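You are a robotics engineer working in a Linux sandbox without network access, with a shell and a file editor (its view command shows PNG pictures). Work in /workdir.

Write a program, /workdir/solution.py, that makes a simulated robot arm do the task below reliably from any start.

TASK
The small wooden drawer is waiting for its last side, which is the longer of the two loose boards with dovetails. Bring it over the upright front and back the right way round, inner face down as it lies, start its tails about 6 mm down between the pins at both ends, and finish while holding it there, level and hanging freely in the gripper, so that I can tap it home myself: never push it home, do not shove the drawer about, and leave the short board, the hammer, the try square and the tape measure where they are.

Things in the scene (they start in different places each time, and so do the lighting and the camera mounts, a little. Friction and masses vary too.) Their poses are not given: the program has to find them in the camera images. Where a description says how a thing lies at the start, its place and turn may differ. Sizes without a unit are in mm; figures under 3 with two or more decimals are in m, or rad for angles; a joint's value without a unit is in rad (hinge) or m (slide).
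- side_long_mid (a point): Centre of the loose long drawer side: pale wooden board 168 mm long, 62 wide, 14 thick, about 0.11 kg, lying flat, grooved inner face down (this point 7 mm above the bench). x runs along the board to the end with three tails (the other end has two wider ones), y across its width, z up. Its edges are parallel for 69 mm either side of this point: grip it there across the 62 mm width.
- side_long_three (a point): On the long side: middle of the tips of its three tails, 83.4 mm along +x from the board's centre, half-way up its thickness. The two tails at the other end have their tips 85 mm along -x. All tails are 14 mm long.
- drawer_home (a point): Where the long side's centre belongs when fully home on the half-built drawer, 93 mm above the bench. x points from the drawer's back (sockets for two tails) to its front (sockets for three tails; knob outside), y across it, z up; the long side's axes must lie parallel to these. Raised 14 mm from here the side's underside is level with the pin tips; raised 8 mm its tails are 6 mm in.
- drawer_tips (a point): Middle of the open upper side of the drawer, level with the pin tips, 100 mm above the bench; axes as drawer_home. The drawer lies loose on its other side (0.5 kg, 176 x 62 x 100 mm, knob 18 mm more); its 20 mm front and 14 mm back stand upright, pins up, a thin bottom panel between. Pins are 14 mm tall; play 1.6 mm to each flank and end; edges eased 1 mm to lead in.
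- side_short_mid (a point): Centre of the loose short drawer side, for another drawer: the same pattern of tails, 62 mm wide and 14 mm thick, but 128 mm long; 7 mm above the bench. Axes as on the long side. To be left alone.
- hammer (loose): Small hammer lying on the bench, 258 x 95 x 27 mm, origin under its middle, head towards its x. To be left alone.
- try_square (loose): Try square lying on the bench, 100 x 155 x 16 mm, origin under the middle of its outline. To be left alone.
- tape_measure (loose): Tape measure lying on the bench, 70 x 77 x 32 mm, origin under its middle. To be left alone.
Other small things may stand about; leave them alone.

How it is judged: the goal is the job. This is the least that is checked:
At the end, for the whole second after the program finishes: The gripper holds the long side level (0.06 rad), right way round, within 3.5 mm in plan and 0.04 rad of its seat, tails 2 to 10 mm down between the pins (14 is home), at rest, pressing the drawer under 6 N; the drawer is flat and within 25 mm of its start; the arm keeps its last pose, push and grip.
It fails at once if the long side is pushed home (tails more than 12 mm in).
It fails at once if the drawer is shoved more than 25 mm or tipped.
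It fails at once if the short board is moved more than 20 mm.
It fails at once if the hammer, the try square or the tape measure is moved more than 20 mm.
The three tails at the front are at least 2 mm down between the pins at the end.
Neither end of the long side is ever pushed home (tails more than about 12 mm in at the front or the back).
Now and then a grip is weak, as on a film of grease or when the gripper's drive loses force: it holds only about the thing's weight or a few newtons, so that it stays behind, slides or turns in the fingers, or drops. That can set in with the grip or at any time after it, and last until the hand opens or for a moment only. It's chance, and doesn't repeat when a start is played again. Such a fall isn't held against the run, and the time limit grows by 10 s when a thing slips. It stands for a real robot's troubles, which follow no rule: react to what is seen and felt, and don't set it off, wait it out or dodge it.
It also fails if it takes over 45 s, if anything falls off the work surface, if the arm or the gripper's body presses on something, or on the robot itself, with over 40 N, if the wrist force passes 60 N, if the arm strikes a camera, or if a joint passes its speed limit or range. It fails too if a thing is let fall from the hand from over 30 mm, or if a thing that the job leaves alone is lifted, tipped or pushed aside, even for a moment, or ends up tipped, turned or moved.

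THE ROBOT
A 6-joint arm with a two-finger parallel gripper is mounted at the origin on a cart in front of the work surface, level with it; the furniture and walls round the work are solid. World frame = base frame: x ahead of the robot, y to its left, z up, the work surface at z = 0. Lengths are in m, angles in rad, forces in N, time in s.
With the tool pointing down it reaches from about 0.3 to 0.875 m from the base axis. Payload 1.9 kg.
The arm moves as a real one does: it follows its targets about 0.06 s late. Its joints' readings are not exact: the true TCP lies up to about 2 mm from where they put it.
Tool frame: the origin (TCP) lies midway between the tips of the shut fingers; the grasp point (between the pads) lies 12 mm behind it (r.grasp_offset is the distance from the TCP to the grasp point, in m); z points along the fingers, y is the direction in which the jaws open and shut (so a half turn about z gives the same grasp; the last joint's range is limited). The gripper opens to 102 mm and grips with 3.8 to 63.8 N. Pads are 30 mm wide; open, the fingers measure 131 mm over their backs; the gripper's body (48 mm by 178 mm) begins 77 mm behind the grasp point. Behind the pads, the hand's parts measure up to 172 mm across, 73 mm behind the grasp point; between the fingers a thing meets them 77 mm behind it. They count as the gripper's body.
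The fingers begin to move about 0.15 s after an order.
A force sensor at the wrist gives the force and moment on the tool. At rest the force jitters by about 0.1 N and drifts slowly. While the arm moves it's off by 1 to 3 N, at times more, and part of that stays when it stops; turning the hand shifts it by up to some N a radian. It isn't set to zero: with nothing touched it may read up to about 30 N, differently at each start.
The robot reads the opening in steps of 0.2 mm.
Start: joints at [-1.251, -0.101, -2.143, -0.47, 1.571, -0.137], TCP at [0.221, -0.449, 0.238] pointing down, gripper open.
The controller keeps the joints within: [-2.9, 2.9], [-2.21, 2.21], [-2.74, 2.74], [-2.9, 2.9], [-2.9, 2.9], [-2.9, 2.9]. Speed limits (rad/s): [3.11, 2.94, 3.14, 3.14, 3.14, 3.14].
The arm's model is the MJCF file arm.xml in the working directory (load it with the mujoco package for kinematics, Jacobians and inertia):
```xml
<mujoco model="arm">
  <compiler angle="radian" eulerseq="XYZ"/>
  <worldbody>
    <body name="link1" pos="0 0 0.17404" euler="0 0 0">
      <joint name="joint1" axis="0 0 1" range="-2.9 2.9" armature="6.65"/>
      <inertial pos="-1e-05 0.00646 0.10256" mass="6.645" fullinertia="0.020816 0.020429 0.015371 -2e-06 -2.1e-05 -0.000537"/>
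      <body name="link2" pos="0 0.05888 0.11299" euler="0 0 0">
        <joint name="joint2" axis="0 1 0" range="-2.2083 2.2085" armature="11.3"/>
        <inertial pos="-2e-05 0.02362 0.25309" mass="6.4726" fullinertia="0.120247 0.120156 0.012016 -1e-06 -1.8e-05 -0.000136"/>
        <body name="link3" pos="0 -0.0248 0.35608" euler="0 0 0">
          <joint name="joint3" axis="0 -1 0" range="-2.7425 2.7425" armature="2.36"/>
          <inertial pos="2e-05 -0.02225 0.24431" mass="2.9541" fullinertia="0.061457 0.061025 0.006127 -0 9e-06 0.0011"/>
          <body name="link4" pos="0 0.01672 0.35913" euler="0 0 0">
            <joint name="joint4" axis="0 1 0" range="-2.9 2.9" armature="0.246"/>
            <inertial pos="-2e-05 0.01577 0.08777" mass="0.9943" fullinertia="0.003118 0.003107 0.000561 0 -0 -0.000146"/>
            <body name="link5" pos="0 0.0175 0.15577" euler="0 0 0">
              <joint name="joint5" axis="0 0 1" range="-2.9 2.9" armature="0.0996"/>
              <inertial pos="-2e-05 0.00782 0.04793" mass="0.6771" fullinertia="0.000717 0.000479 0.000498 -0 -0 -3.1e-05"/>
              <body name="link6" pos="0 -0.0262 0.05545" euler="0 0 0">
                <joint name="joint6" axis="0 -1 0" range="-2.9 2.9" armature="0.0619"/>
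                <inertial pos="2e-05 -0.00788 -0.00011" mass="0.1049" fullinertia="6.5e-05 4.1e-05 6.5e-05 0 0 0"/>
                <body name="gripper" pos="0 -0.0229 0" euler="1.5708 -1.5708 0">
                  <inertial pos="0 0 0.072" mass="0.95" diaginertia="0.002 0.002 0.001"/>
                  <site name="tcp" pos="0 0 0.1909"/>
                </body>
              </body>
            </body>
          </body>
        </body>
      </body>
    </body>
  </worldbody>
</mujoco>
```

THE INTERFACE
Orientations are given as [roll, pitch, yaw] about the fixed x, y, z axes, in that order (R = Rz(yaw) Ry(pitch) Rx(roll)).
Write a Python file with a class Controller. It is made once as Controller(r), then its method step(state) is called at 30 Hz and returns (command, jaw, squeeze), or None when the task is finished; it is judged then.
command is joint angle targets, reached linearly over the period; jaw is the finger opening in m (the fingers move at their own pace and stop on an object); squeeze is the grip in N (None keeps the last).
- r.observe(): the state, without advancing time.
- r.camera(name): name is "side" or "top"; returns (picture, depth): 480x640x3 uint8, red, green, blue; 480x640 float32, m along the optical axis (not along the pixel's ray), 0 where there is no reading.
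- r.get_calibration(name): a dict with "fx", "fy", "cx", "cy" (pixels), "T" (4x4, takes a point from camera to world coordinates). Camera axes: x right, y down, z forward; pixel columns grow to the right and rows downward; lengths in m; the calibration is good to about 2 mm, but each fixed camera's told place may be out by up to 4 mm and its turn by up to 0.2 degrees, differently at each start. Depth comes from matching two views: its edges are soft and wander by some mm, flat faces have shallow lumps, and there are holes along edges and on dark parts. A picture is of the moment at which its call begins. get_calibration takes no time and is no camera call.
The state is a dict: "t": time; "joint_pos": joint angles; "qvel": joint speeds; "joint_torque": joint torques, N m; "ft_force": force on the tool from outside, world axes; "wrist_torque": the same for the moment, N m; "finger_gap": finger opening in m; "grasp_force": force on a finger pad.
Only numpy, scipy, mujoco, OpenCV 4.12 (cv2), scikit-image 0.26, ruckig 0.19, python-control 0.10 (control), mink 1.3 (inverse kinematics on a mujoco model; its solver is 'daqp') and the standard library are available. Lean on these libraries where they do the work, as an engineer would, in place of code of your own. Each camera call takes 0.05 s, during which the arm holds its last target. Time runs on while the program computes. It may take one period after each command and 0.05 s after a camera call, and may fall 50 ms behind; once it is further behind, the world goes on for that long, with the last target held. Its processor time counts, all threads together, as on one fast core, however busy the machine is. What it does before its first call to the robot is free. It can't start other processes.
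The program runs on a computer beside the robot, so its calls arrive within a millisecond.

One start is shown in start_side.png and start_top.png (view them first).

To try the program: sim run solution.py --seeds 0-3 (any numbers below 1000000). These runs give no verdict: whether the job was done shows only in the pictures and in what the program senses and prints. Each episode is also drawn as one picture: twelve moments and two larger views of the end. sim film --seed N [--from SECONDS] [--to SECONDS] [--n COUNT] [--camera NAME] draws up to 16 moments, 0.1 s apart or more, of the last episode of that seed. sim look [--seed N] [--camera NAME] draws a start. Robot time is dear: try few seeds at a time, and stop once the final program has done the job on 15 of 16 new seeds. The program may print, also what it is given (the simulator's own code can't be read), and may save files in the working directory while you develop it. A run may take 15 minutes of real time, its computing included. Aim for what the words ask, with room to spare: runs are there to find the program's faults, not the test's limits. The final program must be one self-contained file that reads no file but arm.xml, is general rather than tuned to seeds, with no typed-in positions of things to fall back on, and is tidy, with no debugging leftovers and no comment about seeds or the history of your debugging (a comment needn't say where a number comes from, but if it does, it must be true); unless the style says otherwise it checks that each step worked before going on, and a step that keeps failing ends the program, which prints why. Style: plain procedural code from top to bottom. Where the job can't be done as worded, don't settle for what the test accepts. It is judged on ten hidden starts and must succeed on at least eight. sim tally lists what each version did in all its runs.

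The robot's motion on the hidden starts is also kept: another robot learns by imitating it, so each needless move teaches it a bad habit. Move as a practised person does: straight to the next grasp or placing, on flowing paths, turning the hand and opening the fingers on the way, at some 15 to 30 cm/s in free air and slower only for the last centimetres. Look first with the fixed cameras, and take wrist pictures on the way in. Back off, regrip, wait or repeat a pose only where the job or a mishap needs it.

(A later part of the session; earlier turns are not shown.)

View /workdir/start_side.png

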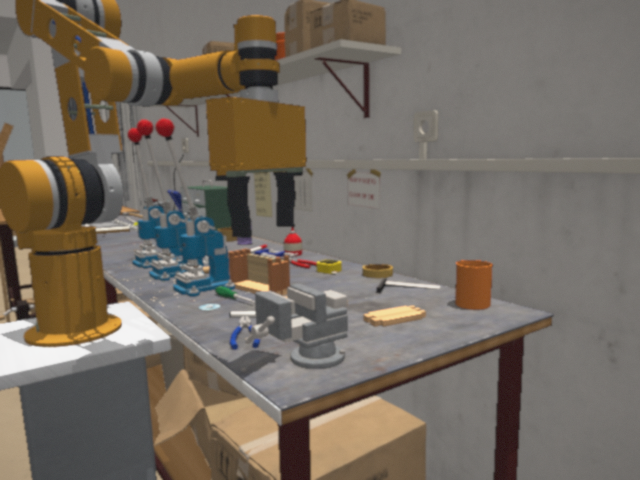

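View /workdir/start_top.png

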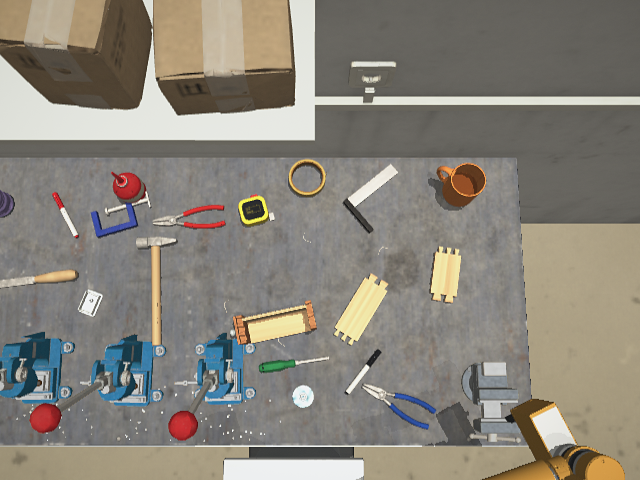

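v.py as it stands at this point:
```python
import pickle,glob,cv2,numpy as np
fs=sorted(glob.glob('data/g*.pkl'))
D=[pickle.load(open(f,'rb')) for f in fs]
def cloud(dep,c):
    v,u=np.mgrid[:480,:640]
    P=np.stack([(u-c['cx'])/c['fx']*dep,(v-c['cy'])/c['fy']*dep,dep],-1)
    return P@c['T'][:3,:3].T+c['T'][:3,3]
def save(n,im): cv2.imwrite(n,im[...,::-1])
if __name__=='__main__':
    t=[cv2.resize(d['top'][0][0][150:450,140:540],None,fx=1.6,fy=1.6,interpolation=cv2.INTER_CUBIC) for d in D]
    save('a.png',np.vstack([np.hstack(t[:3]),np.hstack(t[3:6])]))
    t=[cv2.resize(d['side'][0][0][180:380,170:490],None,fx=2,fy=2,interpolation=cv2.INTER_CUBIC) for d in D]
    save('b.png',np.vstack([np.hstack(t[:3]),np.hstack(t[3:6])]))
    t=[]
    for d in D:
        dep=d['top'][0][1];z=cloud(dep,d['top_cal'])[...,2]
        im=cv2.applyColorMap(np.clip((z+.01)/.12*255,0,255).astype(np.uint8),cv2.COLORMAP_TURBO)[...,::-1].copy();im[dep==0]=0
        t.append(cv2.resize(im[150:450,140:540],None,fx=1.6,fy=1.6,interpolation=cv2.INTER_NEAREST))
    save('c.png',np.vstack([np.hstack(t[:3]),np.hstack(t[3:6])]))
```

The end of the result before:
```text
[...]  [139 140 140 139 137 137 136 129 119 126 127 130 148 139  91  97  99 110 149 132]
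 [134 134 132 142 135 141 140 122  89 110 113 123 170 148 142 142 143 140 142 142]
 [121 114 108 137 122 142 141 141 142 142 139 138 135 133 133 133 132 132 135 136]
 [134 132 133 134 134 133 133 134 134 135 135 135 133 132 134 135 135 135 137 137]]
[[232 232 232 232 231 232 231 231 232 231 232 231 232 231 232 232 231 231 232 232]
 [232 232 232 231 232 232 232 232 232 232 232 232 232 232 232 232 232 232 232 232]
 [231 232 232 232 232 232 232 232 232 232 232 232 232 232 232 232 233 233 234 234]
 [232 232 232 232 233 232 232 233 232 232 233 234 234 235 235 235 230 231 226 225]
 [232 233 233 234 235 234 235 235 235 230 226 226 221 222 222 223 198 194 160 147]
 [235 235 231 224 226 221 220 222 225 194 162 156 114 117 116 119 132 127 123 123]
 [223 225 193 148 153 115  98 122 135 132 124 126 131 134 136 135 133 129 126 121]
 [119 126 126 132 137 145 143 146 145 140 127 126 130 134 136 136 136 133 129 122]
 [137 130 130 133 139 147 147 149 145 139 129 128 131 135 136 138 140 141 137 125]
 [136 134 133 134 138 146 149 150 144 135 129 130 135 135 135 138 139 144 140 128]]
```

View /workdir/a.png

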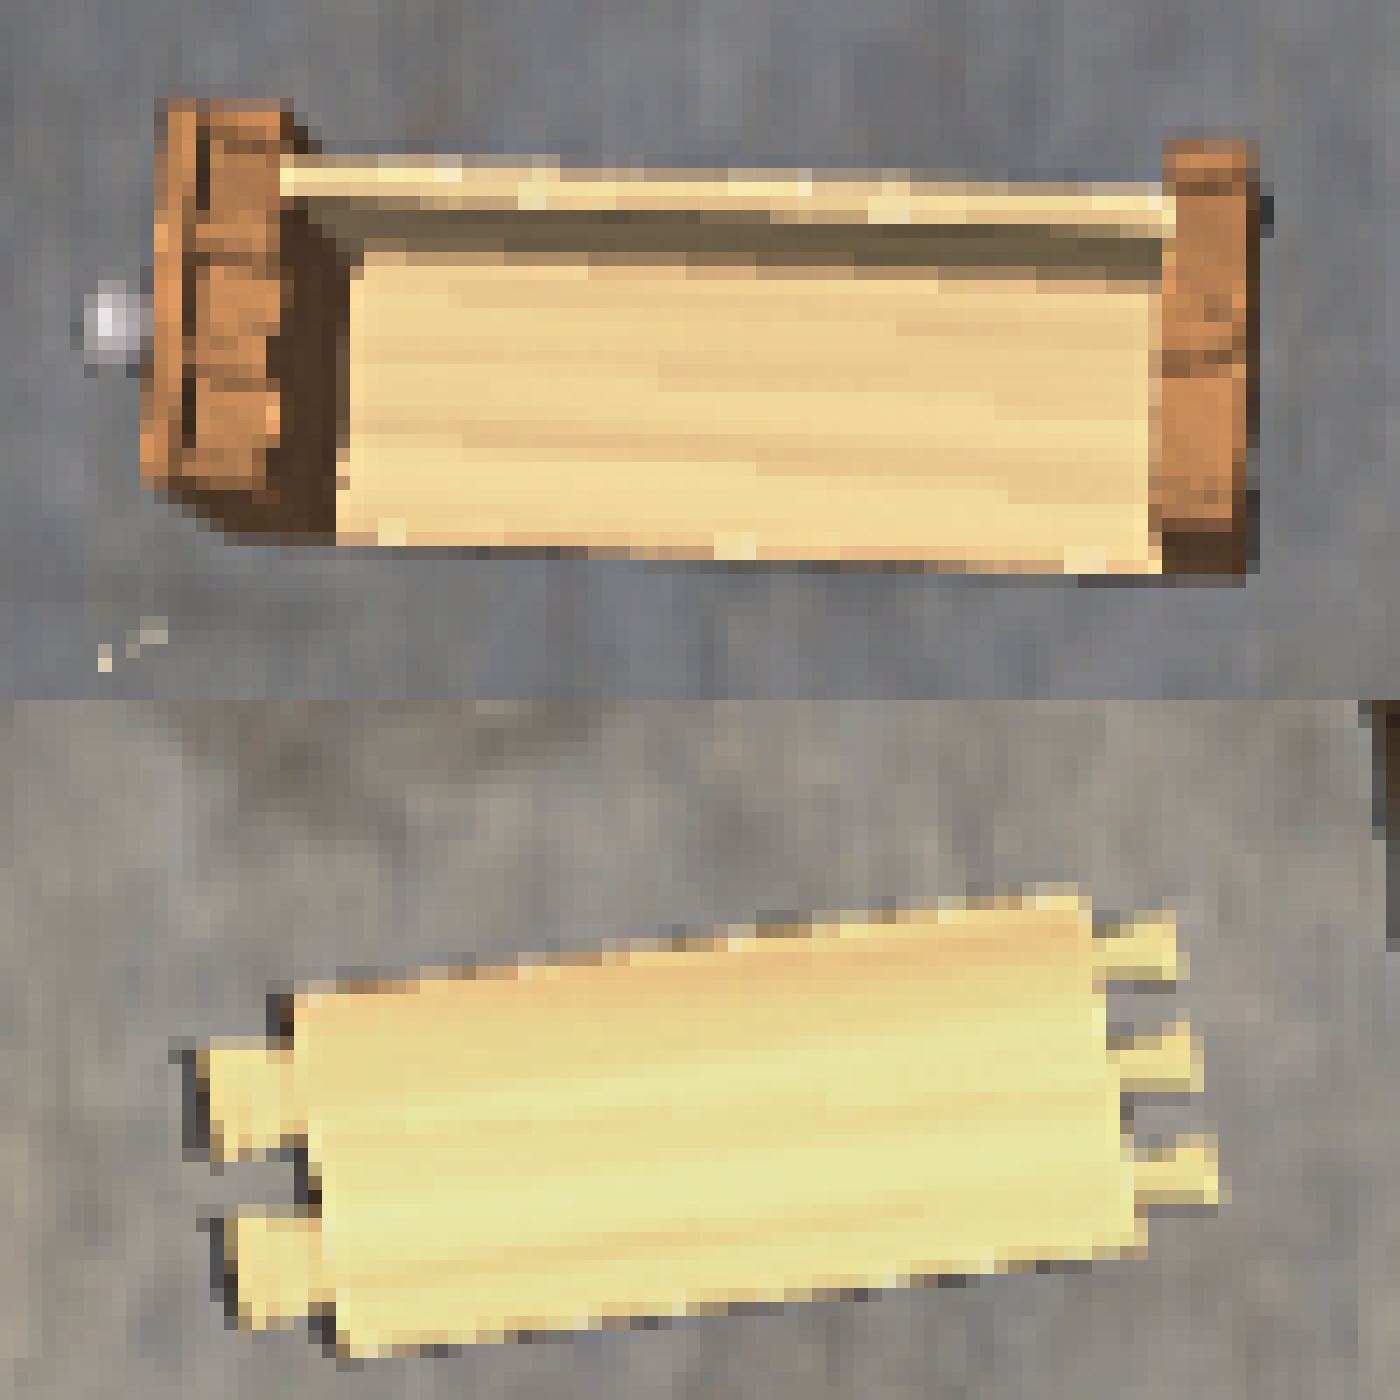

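```bash
cd /workdir; cat > per.py <<'E'
import numpy as np, cv2
from scipy.spatial.transform import Rotation
MM=1e-3
def box(x0,x1,y0,y1): return np.array([[x0,y0],[x1,y0],[x1,y1],[x0,y1]])*MM
def wedge(x0,x1,y,w0,w1):
    p=np.array([[x0,y-w0/2],[x1,y-w1/2],[x1,y+w1/2],[x0,y+w0/2]])*MM
    return p
def make_board(y3=19.4,r3=7,t3=11.6,y2=14.5,r2=15.5,t2=20,w=31,sh=69.4):
    ps=[box(-sh,sh,-w,w)]+[wedge(sh,83.4,y,r3,t3) for y in(-y3,0,y3)]+[wedge(-85,-sh,y,t2,r2) for y in(-y2,y2)]
    return [(-.007,.007,[(p,0) for p in ps])]
def make_drawer(y3=19.4,r3=10.2,t3=14.8,y2=14.5,r2=19,t2=23.2,p0=-25,p1=-19,pz=86,w=31):
    def pins(x0,x1,ys,w0,w1):
        e0=[-w]+[y+s*w0/2 for y in ys for s in(-1,1)]+[w]
        e1=[-w]+[y+s*w1/2 for y in ys for s in(-1,1)]+[w]
        return [(np.array([[x0,e0[i]],[x1,e1[i]],[x1,e1[i+1]],[x0,e0[i+1]]])*MM,1) for i in range(0,len(e0),2)]
    ends=[(box(-85,-71,-w,w),1),(box(71,91,-w,w),1)]
    return [(0,.014,ends+[(box(-71,71,-w,w),0)]),(.014,.086,ends+[(box(-71,71,p0,p1),2)]),
      (.086,.1,pins(-85,-71,(-y2,y2),t2,r2)+pins(71,85,(-y3,0,y3),r3,t3)+[(box(85,91,-w,w),1)])]
def faces(model):
    V=[];N=[];L=[];S=[]
    for s,(z0,z1,ps) in enumerate(model):
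        for p,m in ps:
            V.append(np.c_[p,np.full(4,z1)]);N.append([0,0,1]);L.append(1+5*m);S.append(2*s+1)
            for a,b in zip(p,np.roll(p,-1,0)):
                n=np.array([b[1]-a[1],a[0]-b[0],0])
                V.append([[*a,z0],[*b,z0],[*b,z1],[*a,z1]]);N.append(n);S.append(2*s)
                L.append(2+5*m+int(np.round(np.arctan2(n[1],n[0])/(np.pi/2)))%4)
    return np.array(V),np.array(N,float),np.array(L),np.array(S)
def project(P,c):
    Q=(P-c['T'][:3,3])@c['T'][:3,:3]
    return Q[...,:2]/Q[...,2:]*[c['fx'],c['fy']]+[c['cx'],c['cy']]
def pose(x,y,yaw,z):
    T=np.eye(4);T[:3,:3]=Rotation.from_euler('z',yaw).as_matrix();T[:3,3]=x,y,z;return T
SS=6
def cover(F,T,c,roi):
    V,N,L,S=F;u0,v0,u1,v1=roi
    W=V@T[:3,:3].T+T[:3,3];ray=c['T'][:3,3]-W.mean(1)
    uv=np.round((((project(W,c)-[u0,v0])+.5)*SS-.5)*16).astype(np.int32)
    lab=np.zeros(((v1-v0)*SS,(u1-u0)*SS),np.uint8)
    vis=np.sum(ray*(N@T[:3,:3].T),1)>0
    for i in np.lexsort((-np.linalg.norm(ray,axis=1),S)):
        if vis[i]:cv2.fillConvexPoly(lab,uv[i],int(L[i]),cv2.LINE_8,4)
    return lab
def shrink(im): return cv2.resize(im,None,fx=1/SS,fy=1/SS,interpolation=cv2.INTER_AREA)
FEAT=np.array([[1,0,-1],[1,-2,1],[.1,.1,.1]]).T
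def fit(F,p,z,im,c,it=8,dbg=False,FEAT=FEAT):
    p=np.array(p,float)
    T=pose(*p,z);uv=project(F[0].reshape(-1,3)@T[:3,:3].T+T[:3,3],c)
    roi=(*np.maximum(uv.min(0).astype(int)-6,0),*np.minimum(uv.max(0).astype(int)+7,[640,480]))
    I=(im[roi[1]:roi[3],roi[0]:roi[2]]@FEAT).reshape(-1,3)
    w=np.ones(len(I));h=np.array([.0007,.0007,.008])
    for k in range(it):
        lab=cover(F,pose(*p,z),c,roi)
        ks=np.r_[0,np.unique(F[2])]
        A=np.stack([shrink(cv2.compare(lab,int(j),cv2.CMP_EQ)).ravel() for j in ks],1)/255
        near=cv2.dilate((A[:,0]<1).reshape(roi[3]-roi[1],-1).astype(np.uint8),np.ones((7,7))).ravel()
        w=w*near
        Aw=A*w[:,None]
        C=np.linalg.solve(Aw.T@A+.01*np.eye(len(ks)),Aw.T@I)
        res=I-A@C;e2=(res**2).sum(1);w=near/(1+e2/30**2)
        lut=np.zeros((256,3),np.float32);lut[ks]=C
        def ren(q): return shrink(lut[cover(F,pose(*q,z),c,roi)]).reshape(-1,3)
        J=np.stack([(ren(p+d)-ren(p-d)).ravel()/2 for d in np.diag(h)],1)
        W=np.repeat(w,3)
        s=np.linalg.solve(J.T@(J*W[:,None]),J.T@(W*res.ravel()))
        p+=s*h
        if abs(s).max()<.05:break
    cost=(np.log1p(e2/900)*near).sum()/near.sum()
    if dbg: return p,cost,k,I.reshape(roi[3]-roi[1],-1,3),(A@C).reshape(roi[3]-roi[1],-1,3)
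    return p,cost
E
cat > t1.py <<'E'
from v import *
from per import *
import time
from scipy.optimize import minimize
def coarse(d):
    c=d['top_cal'];im,dep=d['top'][0];P=cloud(dep,c)
    hsv=cv2.cvtColor(im,cv2.COLOR_RGB2HSV)
    m=((hsv[...,0]>5)&(hsv[...,0]<35)&(hsv[...,1]>60)&(hsv[...,2]>60)).astype(np.uint8)
    n,l,s,ce=cv2.connectedComponentsWithStats(m);o={}
    for i in range(1,n):
        k=(l==i)&(dep>0)
        if k.sum()<900: continue
        p=P[k];med=np.median(p,0)
        if not(.4<med[0]<.75 and abs(med[1])<.48 and -.02<med[2]<.15):continue
        hi=(p[:,2]>.07).mean()
        if hi>.1:p=p[p[:,2]>.07]
        (x,y),(w,h),a=cv2.minAreaRect(p[:,:2].astype(np.float32))
        if w<h:w,h,a=h,w,a+90
        if hi>.1 and w>.15:o['d']=(x,y,np.radians(a))
        elif .155<w<.19 and h>.05:o['b']=(x,y,np.radians(a))
    return o
if __name__=='__main__':
  out=[];R={'b':[],'d':[]}
  for d in D:
    o=coarse(d);row=[]
    for key,F,z in(('b',faces(make_board()),.007),('d',faces(make_drawer()),0)):
        t=time.time()
        rs=[fit(F,np.add(o[key],[0,0,f]),z,d['top'][0][0],d['top_cal'],15,True) for f in(0,np.pi)]
        print(key,[(np.round(r[0],4),round(r[1],3),r[2]) for r in rs],time.time()-t)
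        r=min(rs,key=lambda r:r[1]);R[key].append(r[0])
        for a in(r[3],r[4],(r[3]-r[4])*2+60):
            t=np.zeros((100,105,3),np.uint8);a=np.clip(a[:100,:105]*1.3+[20,80,20],0,255);t[:a.shape[0],:a.shape[1]]=a;row.append(t)
    out.append(np.hstack(row))
  save('a.png',cv2.resize(np.vstack(out),None,fx=3,fy=3,interpolation=cv2.INTER_NEAREST))
  pickle.dump(R,open('R.pkl','wb'))
E
python t1.py
```

View /workdir/a.png

```text
b [(array([ 0.6119, -0.3256,  2.0987]), np.float64(0.081), 7), (array([ 0.6127, -0.3267,  5.2424]), np.float64(0.194), 3)] 0.8675823211669922
d [(array([ 0.5642, -0.0042,  2.9578]), np.float64(0.204), 6), (array([ 5.5910e-01, -2.9000e-03,  6.0973e+00]), np.float64(0.346), 9)] 1.681791067123413
b [(array([ 0.5191, -0.4486,  1.375 ]), np.float64(0.058), 3), (array([ 0.519 , -0.4498,  4.5172]), np.float64(0.17), 4)] 0.5622837543487549
d [(array([ 0.5723, -0.033 ,  2.6777]), np.float64(0.211), 8), (array([ 0.5677, -0.0302,  5.8178]), np.float64(0.367), 8)] 2.601515054702759
b [(array([ 0.6068, -0.3561,  2.6618]), np.float64(0.072), 11), (array([ 0.608 , -0.3568,  5.8029]), np.float64(0.197), 14)] 2.0537846088409424
d [(array([0.5632, 0.0262, 2.2988]), np.float64(0.39), 9), (array([0.5585, 0.0306, 5.4374]), np.float64(0.182), 8)] 3.028292417526245
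b [(array([ 0.4645, -0.3517,  2.5005]), np.float64(0.057), 6), (array([ 0.4656, -0.3526,  5.6427]), np.float64(0.171), 6)] 1.1343724727630615
d [(array([0.5532, 0.0501, 1.5166]), np.float64(0.091), 8), (array([0.5554, 0.0558, 4.6554]), np.float64(0.344), 13)] 2.0734002590179443
b [(array([ 0.478 , -0.2984,  1.6864]), np.float64(0.244), 10), (array([ 0.4782, -0.2994,  4.8278]), np.float64(0.128), 5)] 0.9145917892456055
d [(array([0.6347, 0.0107, 0.7226]), np.float64(0.181), 11), (array([0.6393, 0.0124, 3.8651]), np.float64(0.436), 9)] 3.3842544555664062
b [(array([ 0.6051, -0.2663,  0.5099]), np.float64(0.089), 7), (array([ 0.6041, -0.2669,  3.6507]), np.float64(0.2), 10)] 1.4447720050811768
d [(array([0.5346, 0.1402, 3.0286]), np.float64(0.182), 6), (array([0.5312, 0.1417, 6.1671]), np.float64(0.56), 14)] 2.4030990600585938
```

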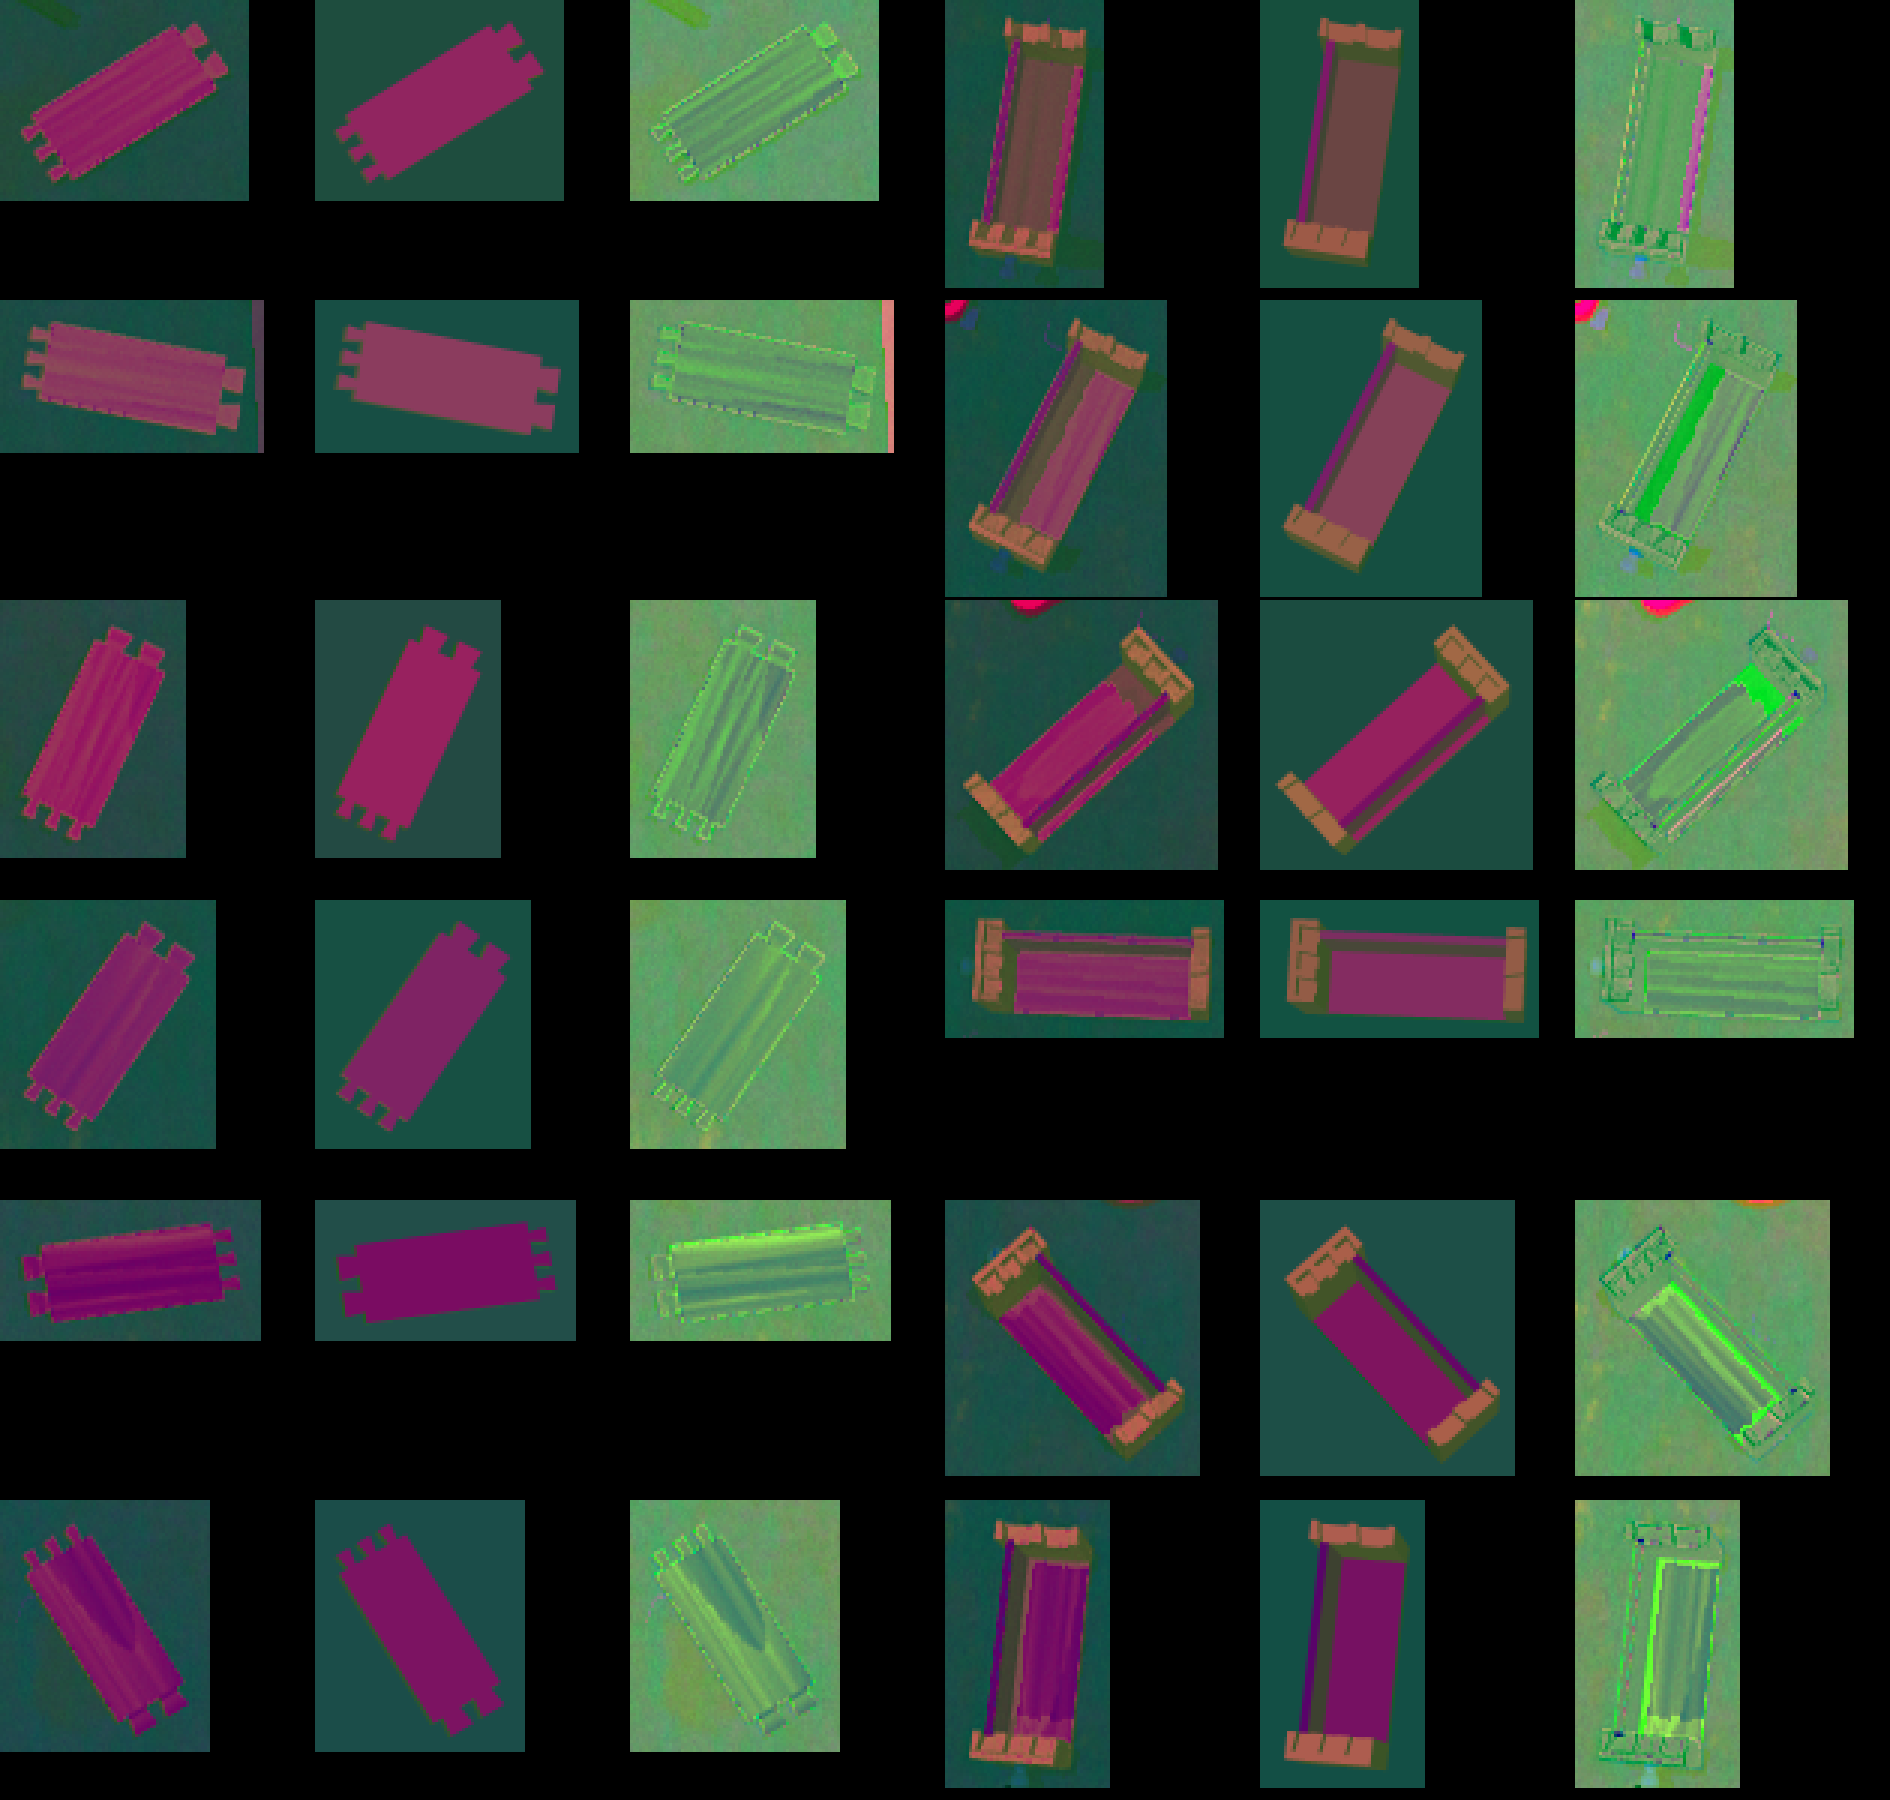

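```bash
cd /workdir; cat >> per.py <<'E'
FEAT=np.array([[1,0,-1],[.5,-1,.5],[.1,.1,.1]],np.float32).T
def blur(a): return cv2.GaussianBlur(a,(5,5),.7)
def fit(F,p,z,im,c,it=12,dbg=False,FEAT=FEAT,move=True):
    p=np.array(p,float)
    T=pose(*p,z);uv=project(F[0].reshape(-1,3)@T[:3,:3].T+T[:3,3],c)
    roi=(*np.maximum(uv.min(0).astype(int)-6,0),*np.minimum(uv.max(0).astype(int)+7,[640,480]))
    I=blur(im[roi[1]:roi[3],roi[0]:roi[2]]@FEAT);sh=I.shape;I=I.reshape(-1,3)
    v,u=np.mgrid[roi[1]:roi[3],roi[0]:roi[2]]
    zt=z+F[0][...,2].max()
    ray=np.stack([(u.ravel()-c['cx'])/c['fx'],(v.ravel()-c['cy'])/c['fy'],np.ones(u.size)],1)@c['T'][:3,:3].T
    P=c['T'][:3,3]+ray*(zt-c['T'][2,3])/ray[:,2:]
    M=np.stack([(project(P.mean(0)+d,c)-project(P.mean(0),c))/MM for d in np.eye(3)[:2]*MM],1)
    w=np.ones(len(I));ks=np.r_[0,np.unique(F[2])]
    for k in range(it):
        lab=cover(F,pose(*p,z),c,roi)
        A=np.stack([blur(shrink(cv2.compare(lab,int(j),cv2.CMP_EQ))).ravel() for j in ks],1)/255
        near=cv2.dilate((A[:,0]<.5).reshape(sh[:2]).astype(np.uint8),np.ones((7,7))).ravel()
        Aw=A*(w*near)[:,None]
        C=np.linalg.solve(Aw.T@A+.01*np.eye(len(ks)),Aw.T@I)
        m=A@C;res=I-m;e2=(res**2).sum(1);w=near/(1+e2/20**2)
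        if not move: continue
        gv,gu=np.gradient(m.reshape(sh),axis=(0,1))
        g=-np.stack([gu.reshape(-1,3),gv.reshape(-1,3)],-1)@M
        J=np.dstack([g,g[...,1]*(P[:,:1]-p[0])-g[...,0]*(P[:,1:2]-p[1])]).reshape(-1,3)
        JW=J*np.repeat(w,3)[:,None]
        s=np.linalg.solve(JW.T@J,JW.T@res.ravel())
        p+=s
        if abs(s*[1,1,.08]).max()<5e-5:break
    cost=(np.log1p(e2/400)*near).sum()/near.sum()
    if dbg: return p,cost,k,I.reshape(sh),m.reshape(sh)
    return p,cost
E
export OMP_NUM_THREADS=1 OPENBLAS_NUM_THREADS=1; cp R.pkl R0.pkl; python t1.py; cat > t2.py <<'E'
from v import *
from per import *
import inspect
R=pickle.load(open('R.pkl','rb'))
for key,mk,z in(('b',make_board,.007),('d',make_drawer,0)):
    prm={k:v.default for k,v in inspect.signature(mk).parameters.items()}
    def cost(prm): 
        F=faces(mk(**prm));return np.mean([fit(F,p,z,d['top'][0][0],d['top_cal'],4)[1] for p,d in zip(R[key],D)])
    for rep in range(3):
      for k in prm:
        cs=[cost({**prm,k:prm[k]+s}) for s in(-.7,0,.7)]
        den=cs[0]+cs[2]-2*cs[1]
        prm[k]+=float(np.clip(.35*(cs[0]-cs[2])/den if den>0 else np.sign(cs[0]-cs[2]),-1,1))
      print(cs[1],{k:round(v,2) for k,v in prm.items()})
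E
python t2.py
```

```text
b [(array([ 0.6121, -0.3258,  2.0992]), np.float64(0.044), 5), (array([ 0.6128, -0.3268,  5.2412]), np.float64(0.195), 2)] 0.2694227695465088
d [(array([ 0.5642, -0.0043,  2.9589]), np.float64(0.224), 6), (array([ 5.5910e-01, -2.8000e-03,  6.0968e+00]), np.float64(0.399), 10)] 1.2839765548706055
b [(array([ 0.5192, -0.4485,  1.3752]), np.float64(0.034), 3), (array([ 0.5191, -0.4498,  4.5171]), np.float64(0.185), 3)] 0.19684767723083496
d [(array([ 0.5722, -0.0333,  2.679 ]), np.float64(0.248), 4), (array([ 0.5675, -0.0301,  5.8178]), np.float64(0.468), 6)] 1.1029832363128662
b [(array([ 0.6068, -0.3561,  2.6621]), np.float64(0.036), 8), (array([ 0.6082, -0.3569,  5.8034]), np.float64(0.202), 8)] 0.5153307914733887
d [(array([0.5632, 0.0262, 2.2992]), np.float64(0.462), 7), (array([0.5585, 0.0305, 5.4367]), np.float64(0.178), 4)] 1.303128719329834
b [(array([ 0.4646, -0.352 ,  2.5011]), np.float64(0.041), 4), (array([ 0.4656, -0.3528,  5.6428]), np.float64(0.185), 4)] 0.3172421455383301
d [(array([0.5532, 0.05  , 1.5164]), np.float64(0.062), 3), (array([0.5562, 0.0566, 4.6538]), np.float64(0.406), 13)] 1.1326377391815186
b [(array([ 0.4783, -0.2985,  1.6863]), np.float64(0.258), 7), (array([ 0.4783, -0.2994,  4.8279]), np.float64(0.119), 4)] 0.3023345470428467
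d [(array([0.6346, 0.0109, 0.7219]), np.float64(0.152), 5), (array([0.6384, 0.0127, 3.8643]), np.float64(0.49), 9)] 1.6804964542388916
b [(array([ 0.6052, -0.2661,  0.5084]), np.float64(0.088), 6), (array([ 0.6042, -0.2667,  3.6493]), np.float64(0.221), 7)] 0.5572929382324219
d [(array([0.5347, 0.14  , 3.0287]), np.float64(0.146), 4), (array([0.5298, 0.1417, 6.1667]), np.float64(0.622), 12)] 1.2745816707611084
0.05942885334233056 {'y3': 19.32, 'r3': 6.13, 't3': 11.37, 'y2': 14.48, 'r2': 15.09, 't2': 20.23, 'w': 31.0, 'sh': 69.17}
0.059357732691458 {'y3': 19.32, 'r3': 6.15, 't3': 11.09, 'y2': 14.45, 'r2': 14.83, 't2': 20.39, 'w': 30.99, 'sh': 69.16}
0.05913119586577459 {'y3': 19.31, 'r3': 6.34, 't3': 11.14, 'y2': 14.46, 'r2': 14.92, 't2': 20.14, 'w': 30.99, 'sh': 69.16}
0.15816843248777737 {'y3': 19.3, 'r3': 10.38, 't3': 15.8, 'y2': 14.46, 'r2': 20.0, 't2': 24.2, 'p0': -24.0, 'p1': -18.0, 'pz': 86.0, 'w': 30.78}
0.15767774063713105 {'y3': 19.37, 'r3': 9.98, 't3': 14.8, 'y2': 14.31, 'r2': 19.0, 't2': 23.2, 'p0': -23.82, 'p1': -17.67, 'pz': 86.0, 'w': 30.72}
0.15738340903449302 {'y3': 19.41, 'r3': 9.64, 't3': 13.8, 'y2': 14.4, 'r2': 18.6, 't2': 22.2, 'p0': -23.91, 'p1': -17.63, 'pz': 86.0, 'w': 30.75}
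```

```bash
cd /workdir; export OMP_NUM_THREADS=1 OPENBLAS_NUM_THREADS=1; cat > t3.py <<'E'
from v import *
from per import *
import cProfile,pstats
R=pickle.load(open('R.pkl','rb'))
for pz in(82,84,86,88,90,92):
    m=make_drawer(p0=-24,p1=-18,r3=9.5,t3=14.3,r2=18.2,t2=23.3)
    pan=m[1][2].pop()
    m=[m[0],(.014,min(pz,86)*MM,m[1][2]+[pan])]+([(pz*MM,.086,m[1][2])] if pz<86 else [(.086,pz*MM,[pan])] if pz>86 else [])+[m[2]]
    F=faces(m);print(pz,np.round([fit(F,p,0,d['top'][0][0],d['top_cal'],4)[1] for p,d in zip(R['d'],D)],4))
d=D[0]
cProfile.run("fit(F,R['d'][0]+.002,0,d['top'][0][0],d['top_cal'],10)",'p');pstats.Stats('p').sort_stats('tottime').print_stats(6)
for d in D[:1]:
    P=cloud(d['top'][0][1],d['top_cal']);ok=(d['top'][0][1]>0)
    for x in np.arange(.9,.15,-.04):
        print('%.2f'%x,' '.join('%3d'%(1000*np.max(P[ok&(abs(P[...,0]-x)<.02)&(abs(P[...,1]-y)<.02)][:,2],initial=0)) for y in np.arange(.48,-.6,-.04)))
E
python t3.py
```

```text
82 [0.2237 0.2357 0.1642 0.0621 0.145  0.1521]
84 [0.222  0.2333 0.1623 0.0607 0.1405 0.1434]
86 [0.221  0.2323 0.1503 0.0603 0.1384 0.1378]
88 [0.2199 0.2314 0.1509 0.0611 0.1355 0.1349]
90 [0.2193 0.2306 0.1504 0.063  0.1367 0.1348]
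92 [0.2187 0.2327 0.1515 0.0664 0.1367 0.1385]
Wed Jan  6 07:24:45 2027    p

         3000 function calls in 0.507 seconds

   Ordered by: internal time
   List reduced from 110 to 6 due to restriction <6>

   ncalls  tottime  percall  cumtime  percall filename:lineno(function)
      128    0.377    0.003    0.377    0.003 {compare}
        1    0.037    0.037    0.506    0.506 /workdir/per.py:73(fit)
      128    0.034    0.000    0.034    0.000 {resize}
      129    0.027    0.000    0.027    0.000 {GaussianBlur}
       49    0.003    0.000    0.003    0.000 {method 'reduce' of 'numpy.ufunc' objects}


0.90  56  55  69  67  58  56  55  62  53  56  56  57  46 616 614 614 610 609 606 604 603 600 599 596 594 592 590
0.86 104 178  97 107  95  99  95 662 685 104 123 155 669 645 613 612 605 610 600 606 603 591 599 594 590 590 573
0.82 257 282  88  62  12  12  10  12 752  20 276  12 735 684  32  10  11  11  11  14  85  98  98 100  19   9   5
0.78  14 331 651 684  10 808 809 808 800 757 758 759 756 741  27  12  11  12  18  13  11 100  67  98  16  11   7
0.74  23 496 644 684 794 808 810 809 796 757 759 759 757 753  12  11  12  25  21  11  12  97  99  81  10  10   6
0.70  27  24 644 647 702 804 807 807 738 757 758 758 756 753  12  13  11  13  25  26  11  14  13  13  13  10   5
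0.66  28  26 642 645 645 645 645 645 644 645 645 645 645 644  12  10  23  20  13  21  26  27  22  10  11   8   1
0.62  16  13  37  34  22  13  14  12  13  12  11  29 102 107  14  12  25  25  25  25  25  26  21  10  11   9   3
0.58  14  10  11  31  29  13  13  11  10  13  13  43  88  24  13  14  24  24  24  25  27  24   9  10  12  11   3
0.54  19  12  11  29  33  11  12  13  11  14  14  85  83  25  12  10  23  26  10  21  16  12  10   9  10  10   1
0.50  22  13  12  12  29  11  12  11  13  11  12 104 105  49  12  12  12  11  12  13  11  12   8  11  14  10   1
0.46  13  11  11  13  31  19  13  12  14  13  12 102 103  13  10  11  12  13  12   9   9  12  12  11   9  10   3
0.42  11  35 132 136  32  34  23 137 156  28  17  11  10  12   9  11  12  12  11  10  10  12  13  10   9  11   3
0.38  35  43 202 204 176  13  41 203 199 205  27  27  27  16  18  11  20  23  11  12  11  11 119 119  91  10   7
0.34  51  94 275 301 198  39  58 205 288 205  30  26  12  10  12  21  23  11  11  11  12  10 120 123  99  10   4
0.30 266 368 465 468 152  22  72 415 454 442  21  12  10  11  11  21  17  25  20  21  12  13 437 438 134  53   5
0.26 281 350 461 466  23  28 231 421 455 441  12  11  11  11  11  10  13  18  20  22  19  12 436 547 545   0   0
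0.22  12  12  12  12  13  79 210 281  12  10  11  14  12  13  11  12  12  10  11 501 509 513 547 551 548 475   0
0.18  11   9   9  10   9  12  19   8   9   8  10  10  11  12  10  10  13   8 473 513 514 515 514 542 526 424   0
```

```bash
cd /workdir; cat > core.py <<'E'
import cv2
import mink
import mujoco
import numpy as np
import ruckig
from scipy.spatial.transform import Rotation

MM = 1e-3
DT = 1 / 30
SUB = 5
WIDTH = 0.062
THICK = 0.014
TIPS_Z = 0.100
cv2.setNumThreads(1)

def quad(x0, x1, a0, b0, a1=None, b1=None):
    a1, b1 = (a0, b0) if a1 is None else (a1, b1)
    return np.array([[x0, a0], [x1, a1], [x1, b1], [x0, b0]]) * MM

def teeth(x0, x1, edges0, edges1):
    return [quad(x0, x1, *edges0[i:i + 2], *edges1[i:i + 2]) for i in range(0, len(edges0), 2)]

def flanks(centres, width):
    return [y + s * width / 2 for y in centres for s in (-1, 1)]

def solid(layers):
    rows = []
    for level, (z0, z1, woods) in enumerate(layers):
        z0, z1 = z0 * MM, z1 * MM
        for wood, outlines in enumerate(woods):
            for p in outlines:
                rows.append((np.c_[p, [z1] * 4], [0, 0, 1], 1 + 5 * wood, 2 * level + 1))
                for a, b in zip(p, np.roll(p, -1, 0)):
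                    n = [b[1] - a[1], a[0] - b[0], 0]
                    facing = round(np.arctan2(n[1], n[0]) / (np.pi / 2)) % 4
                    rows.append(([[*a, z0], [*b, z0], [*b, z1], [*a, z1]], n, 2 + 5 * wood + facing, 2 * level))
    return tuple(np.array(column) for column in zip(*rows))

THREE, TWO = (-19.3, 0, 19.3), (-14.5, 14.5)
BOARD_PLAN = ([quad(-69.4, 69.4, -31, 31)] + teeth(69.4, 83.4, flanks(THREE, 6.3), flanks(THREE, 11.2))
              + teeth(-85, -69.4, flanks(TWO, 20.2), flanks(TWO, 15)))
ENDS = [quad(-85, -71, -31, 31), quad(71, 91, -31, 31)]
PANEL = [quad(-71, 71, -24, -18)]
PINS = (teeth(-85, -71, [-31, *flanks(TWO, 23.4), 31], [-31, *flanks(TWO, 18.4), 31])
        + teeth(71, 85, [-31, *flanks(THREE, 9.8), 31], [-31, *flanks(THREE, 14.4), 31]) + [quad(85, 91, -31, 31)])
BOARD = solid([(-7, 7, [BOARD_PLAN])])
DRAWER = solid([(0, 14, [[quad(-71, 71, -31, 31)], ENDS]), (14, 86, [[], ENDS, PANEL]),
                (86, 88, [[], [], PANEL]), (86, 100, [[], PINS])])

def frame(x, y, z, yaw, pitch=0.0):
    T = np.eye(4)
    T[:3, :3] = Rotation.from_euler("xyz", [0, pitch, yaw]).as_matrix()
    T[:3, 3] = x, y, z
    return T

def moved(T, points):
    return points @ T[:3, :3].T + T[:3, 3]

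def project(points, cal):
    p = (points - cal["T"][:3, 3]) @ cal["T"][:3, :3]
    return p[..., :2] / p[..., 2:] * [cal["fx"], cal["fy"]] + [cal["cx"], cal["cy"]]

def wrap(a):
    return (a + np.pi) % (2 * np.pi) - np.pi

MODEL = mujoco.MjModel.from_xml_path("arm.xml")
ARM = mink.Configuration(MODEL)
TOOL = mink.FrameTask("tcp", "site", position_cost=1.0, orientation_cost=1.0)
DOWN = np.diag([1.0, -1.0, -1.0, 1.0])

def hand_frame(q):
    ARM.update(q)
    return ARM.get_transform_frame_to_world("tcp", "site").as_matrix() @ DOWN

def joints_for(pose, q):
    ARM.update(q)
    TOOL.set_target(mink.SE3.from_matrix(frame(*pose) @ DOWN))
    for _ in range(3):
        ARM.integrate_inplace(mink.solve_ik(ARM, [TOOL], 1.0, "daqp", damping=1e-6), 1.0)
    return ARM.q.copy()

def timed_path(points, speed, accel=0.8, cut=0.09):
    scale = np.array([1, 1, 1, 0.14, 0.14])
    p = np.array(points, float)
    line = [p[:1]]
    t = np.linspace(0, 1, 60)[:, None]
    for i in range(1, len(p) - 1):
        ends = []
        for j in (i - 1, i + 1):
            leg = p[j] - p[i]
            share = 1.0 if j in (0, len(p) - 1) else 0.5
            ends.append(p[i] + leg * min(share, cut / max(np.linalg.norm(leg * scale), 1e-9)))
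        line.append((1 - t) ** 2 * ends[0] + 2 * t * (1 - t) * p[i] + t ** 2 * ends[1])
    line = np.vstack(line + [p[-1:]])
    arc = np.r_[0, np.cumsum(np.linalg.norm(np.diff(line, axis=0) * scale, axis=1))]
    wish, plan = ruckig.InputParameter(1), ruckig.Trajectory(1)
    wish.target_position = [arc[-1]]
    wish.max_velocity, wish.max_acceleration, wish.max_jerk = [speed], [accel], [6 * accel]
    ruckig.Ruckig(1).calculate(wish, plan)
    s = [plan.at_time(min(k, plan.duration))[0][0] for k in np.arange(DT, plan.duration + DT, DT)]
    return np.stack([np.interp(s, arc, column) for column in line.T], 1)
E
cat > probe_tail.py <<'E'
import pickle,time
def job(r):
    log=[];shots=[]
    def shot(tag):
        for n in('top','side'):
            s=r.observe();shots.append((tag,n,s,r.camera(n)))
    cal={n:r.get_calibration(n) for n in('top','side')}
    shot('start')
    d={'top':[shots[0][3]],'top_cal':cal['top']}
    o=coarse(d)
    b=min([fit(BOARD,np.add(o['b'],[0,0,f]),.007,d['top'][0][0],cal['top']) for f in(0,np.pi)],key=lambda r:r[1])[0]
    dr=min([fit(DRAWER,np.add(o['d'],[0,0,f]),0,d['top'][0][0],cal['top']) for f in(0,np.pi)],key=lambda r:r[1])[0]
    q=r.observe()['joint_pos'];H=hand_frame(q);y0=np.arctan2(H[1,0],H[0,0]);cur=np.r_[H[:3,3],y0,0]
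    print(cur,b,dr,r.observe()['t'])
    def q6(p,yaw): return q[5]-(yaw-y0)+(np.arctan2(p[1],p[0])-np.arctan2(cur[1],cur[0]))
    opts=[(abs(a-y0)*.5+abs(c-a),a,c) for a in b[2]+np.pi*np.arange(-4,4) for c in a+wrap(dr[2]-b[2])+2*np.pi*np.arange(-1,2) if abs(q6(b,a))<2.7 and abs(q6(dr,c))<2.7]
    _,a,c=min(opts);print(a,c,q6(b,a),q6(dr,c))
    S=dict(q=q,cur=cur,jaw=.086)
    def go(pts,v,tag):
        for p in timed_path([S['cur']]+pts,v):
            S['q']=joints_for(p,S['q']);S['cur']=p
            s=yield S['q'],S['jaw'],40
            log.append((tag,p,s))
    def wait(n,tag):
        for i in range(n):
            s=yield S['q'],S['jaw'],40
            log.append((tag,S['cur'],s))
    yield from go([[*b[:2],.19,a,0],[*b[:2],.004,a,0]],.28,'reach')
    S['jaw']=.04
    yield from wait(20,'close');shot('grip')
    u=(b[:2]-dr[:2]);u/=np.linalg.norm(u)
    yield from go([[*b[:2],.145,a,0],[*(dr[:2]+.14*u),.135,c,0]],.28,'carry')
    yield from wait(6,'w');shot('near')
    yield from go([[*dr[:2],.135,c,0],[*dr[:2],.116,c,0]],.28,'carry2')
    yield from wait(10,'hover');shot('hover')
    print(S['q'])
    pickle.dump(dict(log=log,shots=shots,cal=cal,b=b,dr=dr),open(f'data/p{time.time_ns()}.pkl','wb'))
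class Controller:
    def __init__(s,r): s.g=job(r);s.first=True
    def step(s,st):
        try:
            x=s.g.send(None if s.first else st);s.first=False;return x
        except StopIteration: return None
E
sed -i 's/shrink(cv2.compare(lab,int(j),cv2.CMP_EQ))/shrink((lab==j).view(np.uint8)*np.uint8(255))/' per.py
(cat core.py; sed -n '/^def pose/,$p' per.py; sed -n '/^def cloud/,/^    return/p' v.py; sed -n '/^def coarse/,/^    return o/p' t1.py; cat probe_tail.py) > probe.py
python - <<'E'
from core import *
q=np.array([-1.251,-.101,-2.143,-.47,1.571,-.137]);print(hand_frame(q).round(3));q[5]+=.2;print(hand_frame(q).round(3))
E
time sim run probe.py --seeds 0-5
```

```text
[[ 0.441  0.897  0.     0.221]
 [-0.897  0.441 -0.001 -0.448]
 [-0.001  0.     1.     0.238]
 [ 0.     0.     0.     1.   ]]
[[ 0.254  0.967  0.     0.221]
 [-0.967  0.254 -0.001 -0.448]
 [-0.001  0.     1.     0.238]
 [ 0.     0.     0.     1.   ]]
seed 0: ran (8.41 s, 0.11 s of it while the program computed)
  peaks (forces smoothed over 0.04 s; joint_speed as a share of its limit): {'wrist_N': 7.45, 'joint_speed': 0.33}
  printed:
    [ 0.22039615 -0.44823394  0.23769502 -1.11399636  0.        ] [ 0.51919167 -0.44855832  1.37533889] [ 0.57228632 -0.03303219  2.67917112] 0.2083
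    -1.7662537630773396 -0.4624215309715314 0.9165336460889595 0.26758586164848697
    [-0.17708669  0.33722883 -2.07202511 -0.83845657  1.5707928   0.28533117]
seed 1: ran (9.28 s, 0.18 s of it while the program computed)
  peaks (forces smoothed over 0.04 s; joint_speed as a share of its limit): {'wrist_N': 7.45, 'joint_speed': 0.48}
  printed:
    [ 0.22039756 -0.44824479  0.23770122 -1.11398212  0.        ] [ 0.60687442 -0.35616062  2.66201182] [0.55830832 0.03041444 5.43688849] 0.2833
    -0.479580835871078 2.295295832248733 -0.18830721631616454 -2.378047285600215
    [-0.06803652  0.30667293 -2.11703802 -0.8529172   1.57079894 -2.36333602]
seed 2: ran (8.37 s, 0.13 s of it while the program computed)
  peaks (forces smoothed over 0.04 s; joint_speed as a share of its limit): {'wrist_N': 7.11, 'joint_speed': 0.25}
  printed:
    [ 0.22038975 -0.44824163  0.23770368 -1.11399737  0.        ] [ 0.61210446 -0.32579598  2.09952992] [ 0.56428207 -0.00379519  2.95867487] 0.2333
    -1.0420627350862812 -0.1829177807331419 0.4157673176713704 0.03901458762462351
    [-0.12805878  0.31788569 -2.10064557 -0.84773473  1.57079266  0.05485532]
seed 3: ran (8.15 s, 0.12 s of it while the program computed)
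  peaks (forces smoothed over 0.04 s; joint_speed as a share of its limit): {'wrist_N': 7.8, 'joint_speed': 0.44}
  printed:
    [ 0.22038045 -0.44824335  0.23770289 -1.114027    0.        ] [ 0.46462247 -0.35198671  2.5007642 ] [0.55379079 0.04996522 1.51716046] 0.2167
    -0.6408284518282255 -1.624432195975447 -0.14467348255888057 1.5772425976272235
    [-0.03316348  0.29991809 -2.12683352 -0.85595161  1.5707964   1.59126505]
seed 4: ran (9.45 s, 0.18 s of it while the program computed)
  peaks (forces smoothed over 0.04 s; joint_speed as a share of its limit): {'wrist_N': 2.32, 'joint_speed': 0.44}
  printed:
    [ 0.22039865 -0.44823743  0.23769064 -1.11393695  0.        ] [ 0.60521206 -0.26609514  0.50833377] [0.53471192 0.14042962 3.02894543] 0.2833
    -2.6332588789718394 -0.112647222817428 2.0818571512665303 0.2323048628768316
    [ 0.1329679   0.29293076 -2.13691611 -0.85904965  1.57079276  0.24561145]
seed 5: ran (8.53 s, 0.13 s of it while the program computed)
  peaks (forces smoothed over 0.04 s; joint_speed as a share of its limit): {'wrist_N': 8.63, 'joint_speed': 0.44}
  printed:
    [ 0.2203855  -0.44824969  0.23770016 -1.11403466  0.        ] [ 0.4783593  -0.29940611  4.8281075 ] [0.63490872 0.01050808 0.72299396] 0.2333
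    -1.4550778062823415 0.7229939635107421 0.7586493476248414 -0.8436256195911547
    [-0.09121905  0.46905918 -1.86650931 -0.76477483  1.57079381 -0.81421669]
seed 0 drawn, picture: /workdir/pics/film_12_0.png
seed 1 drawn, picture: /workdir/pics/film_12_1.png
seed 2 drawn, picture: /workdir/pics/film_12_2.png
seed 3 drawn, picture: /workdir/pics/film_12_3.png
seed 4 drawn, picture: /workdir/pics/film_12_4.png
seed 5 drawn, picture: /workdir/pics/film_12_5.png
6 run

real	1m51.832s
user	0m0.055s
sys	0m0.032s
```

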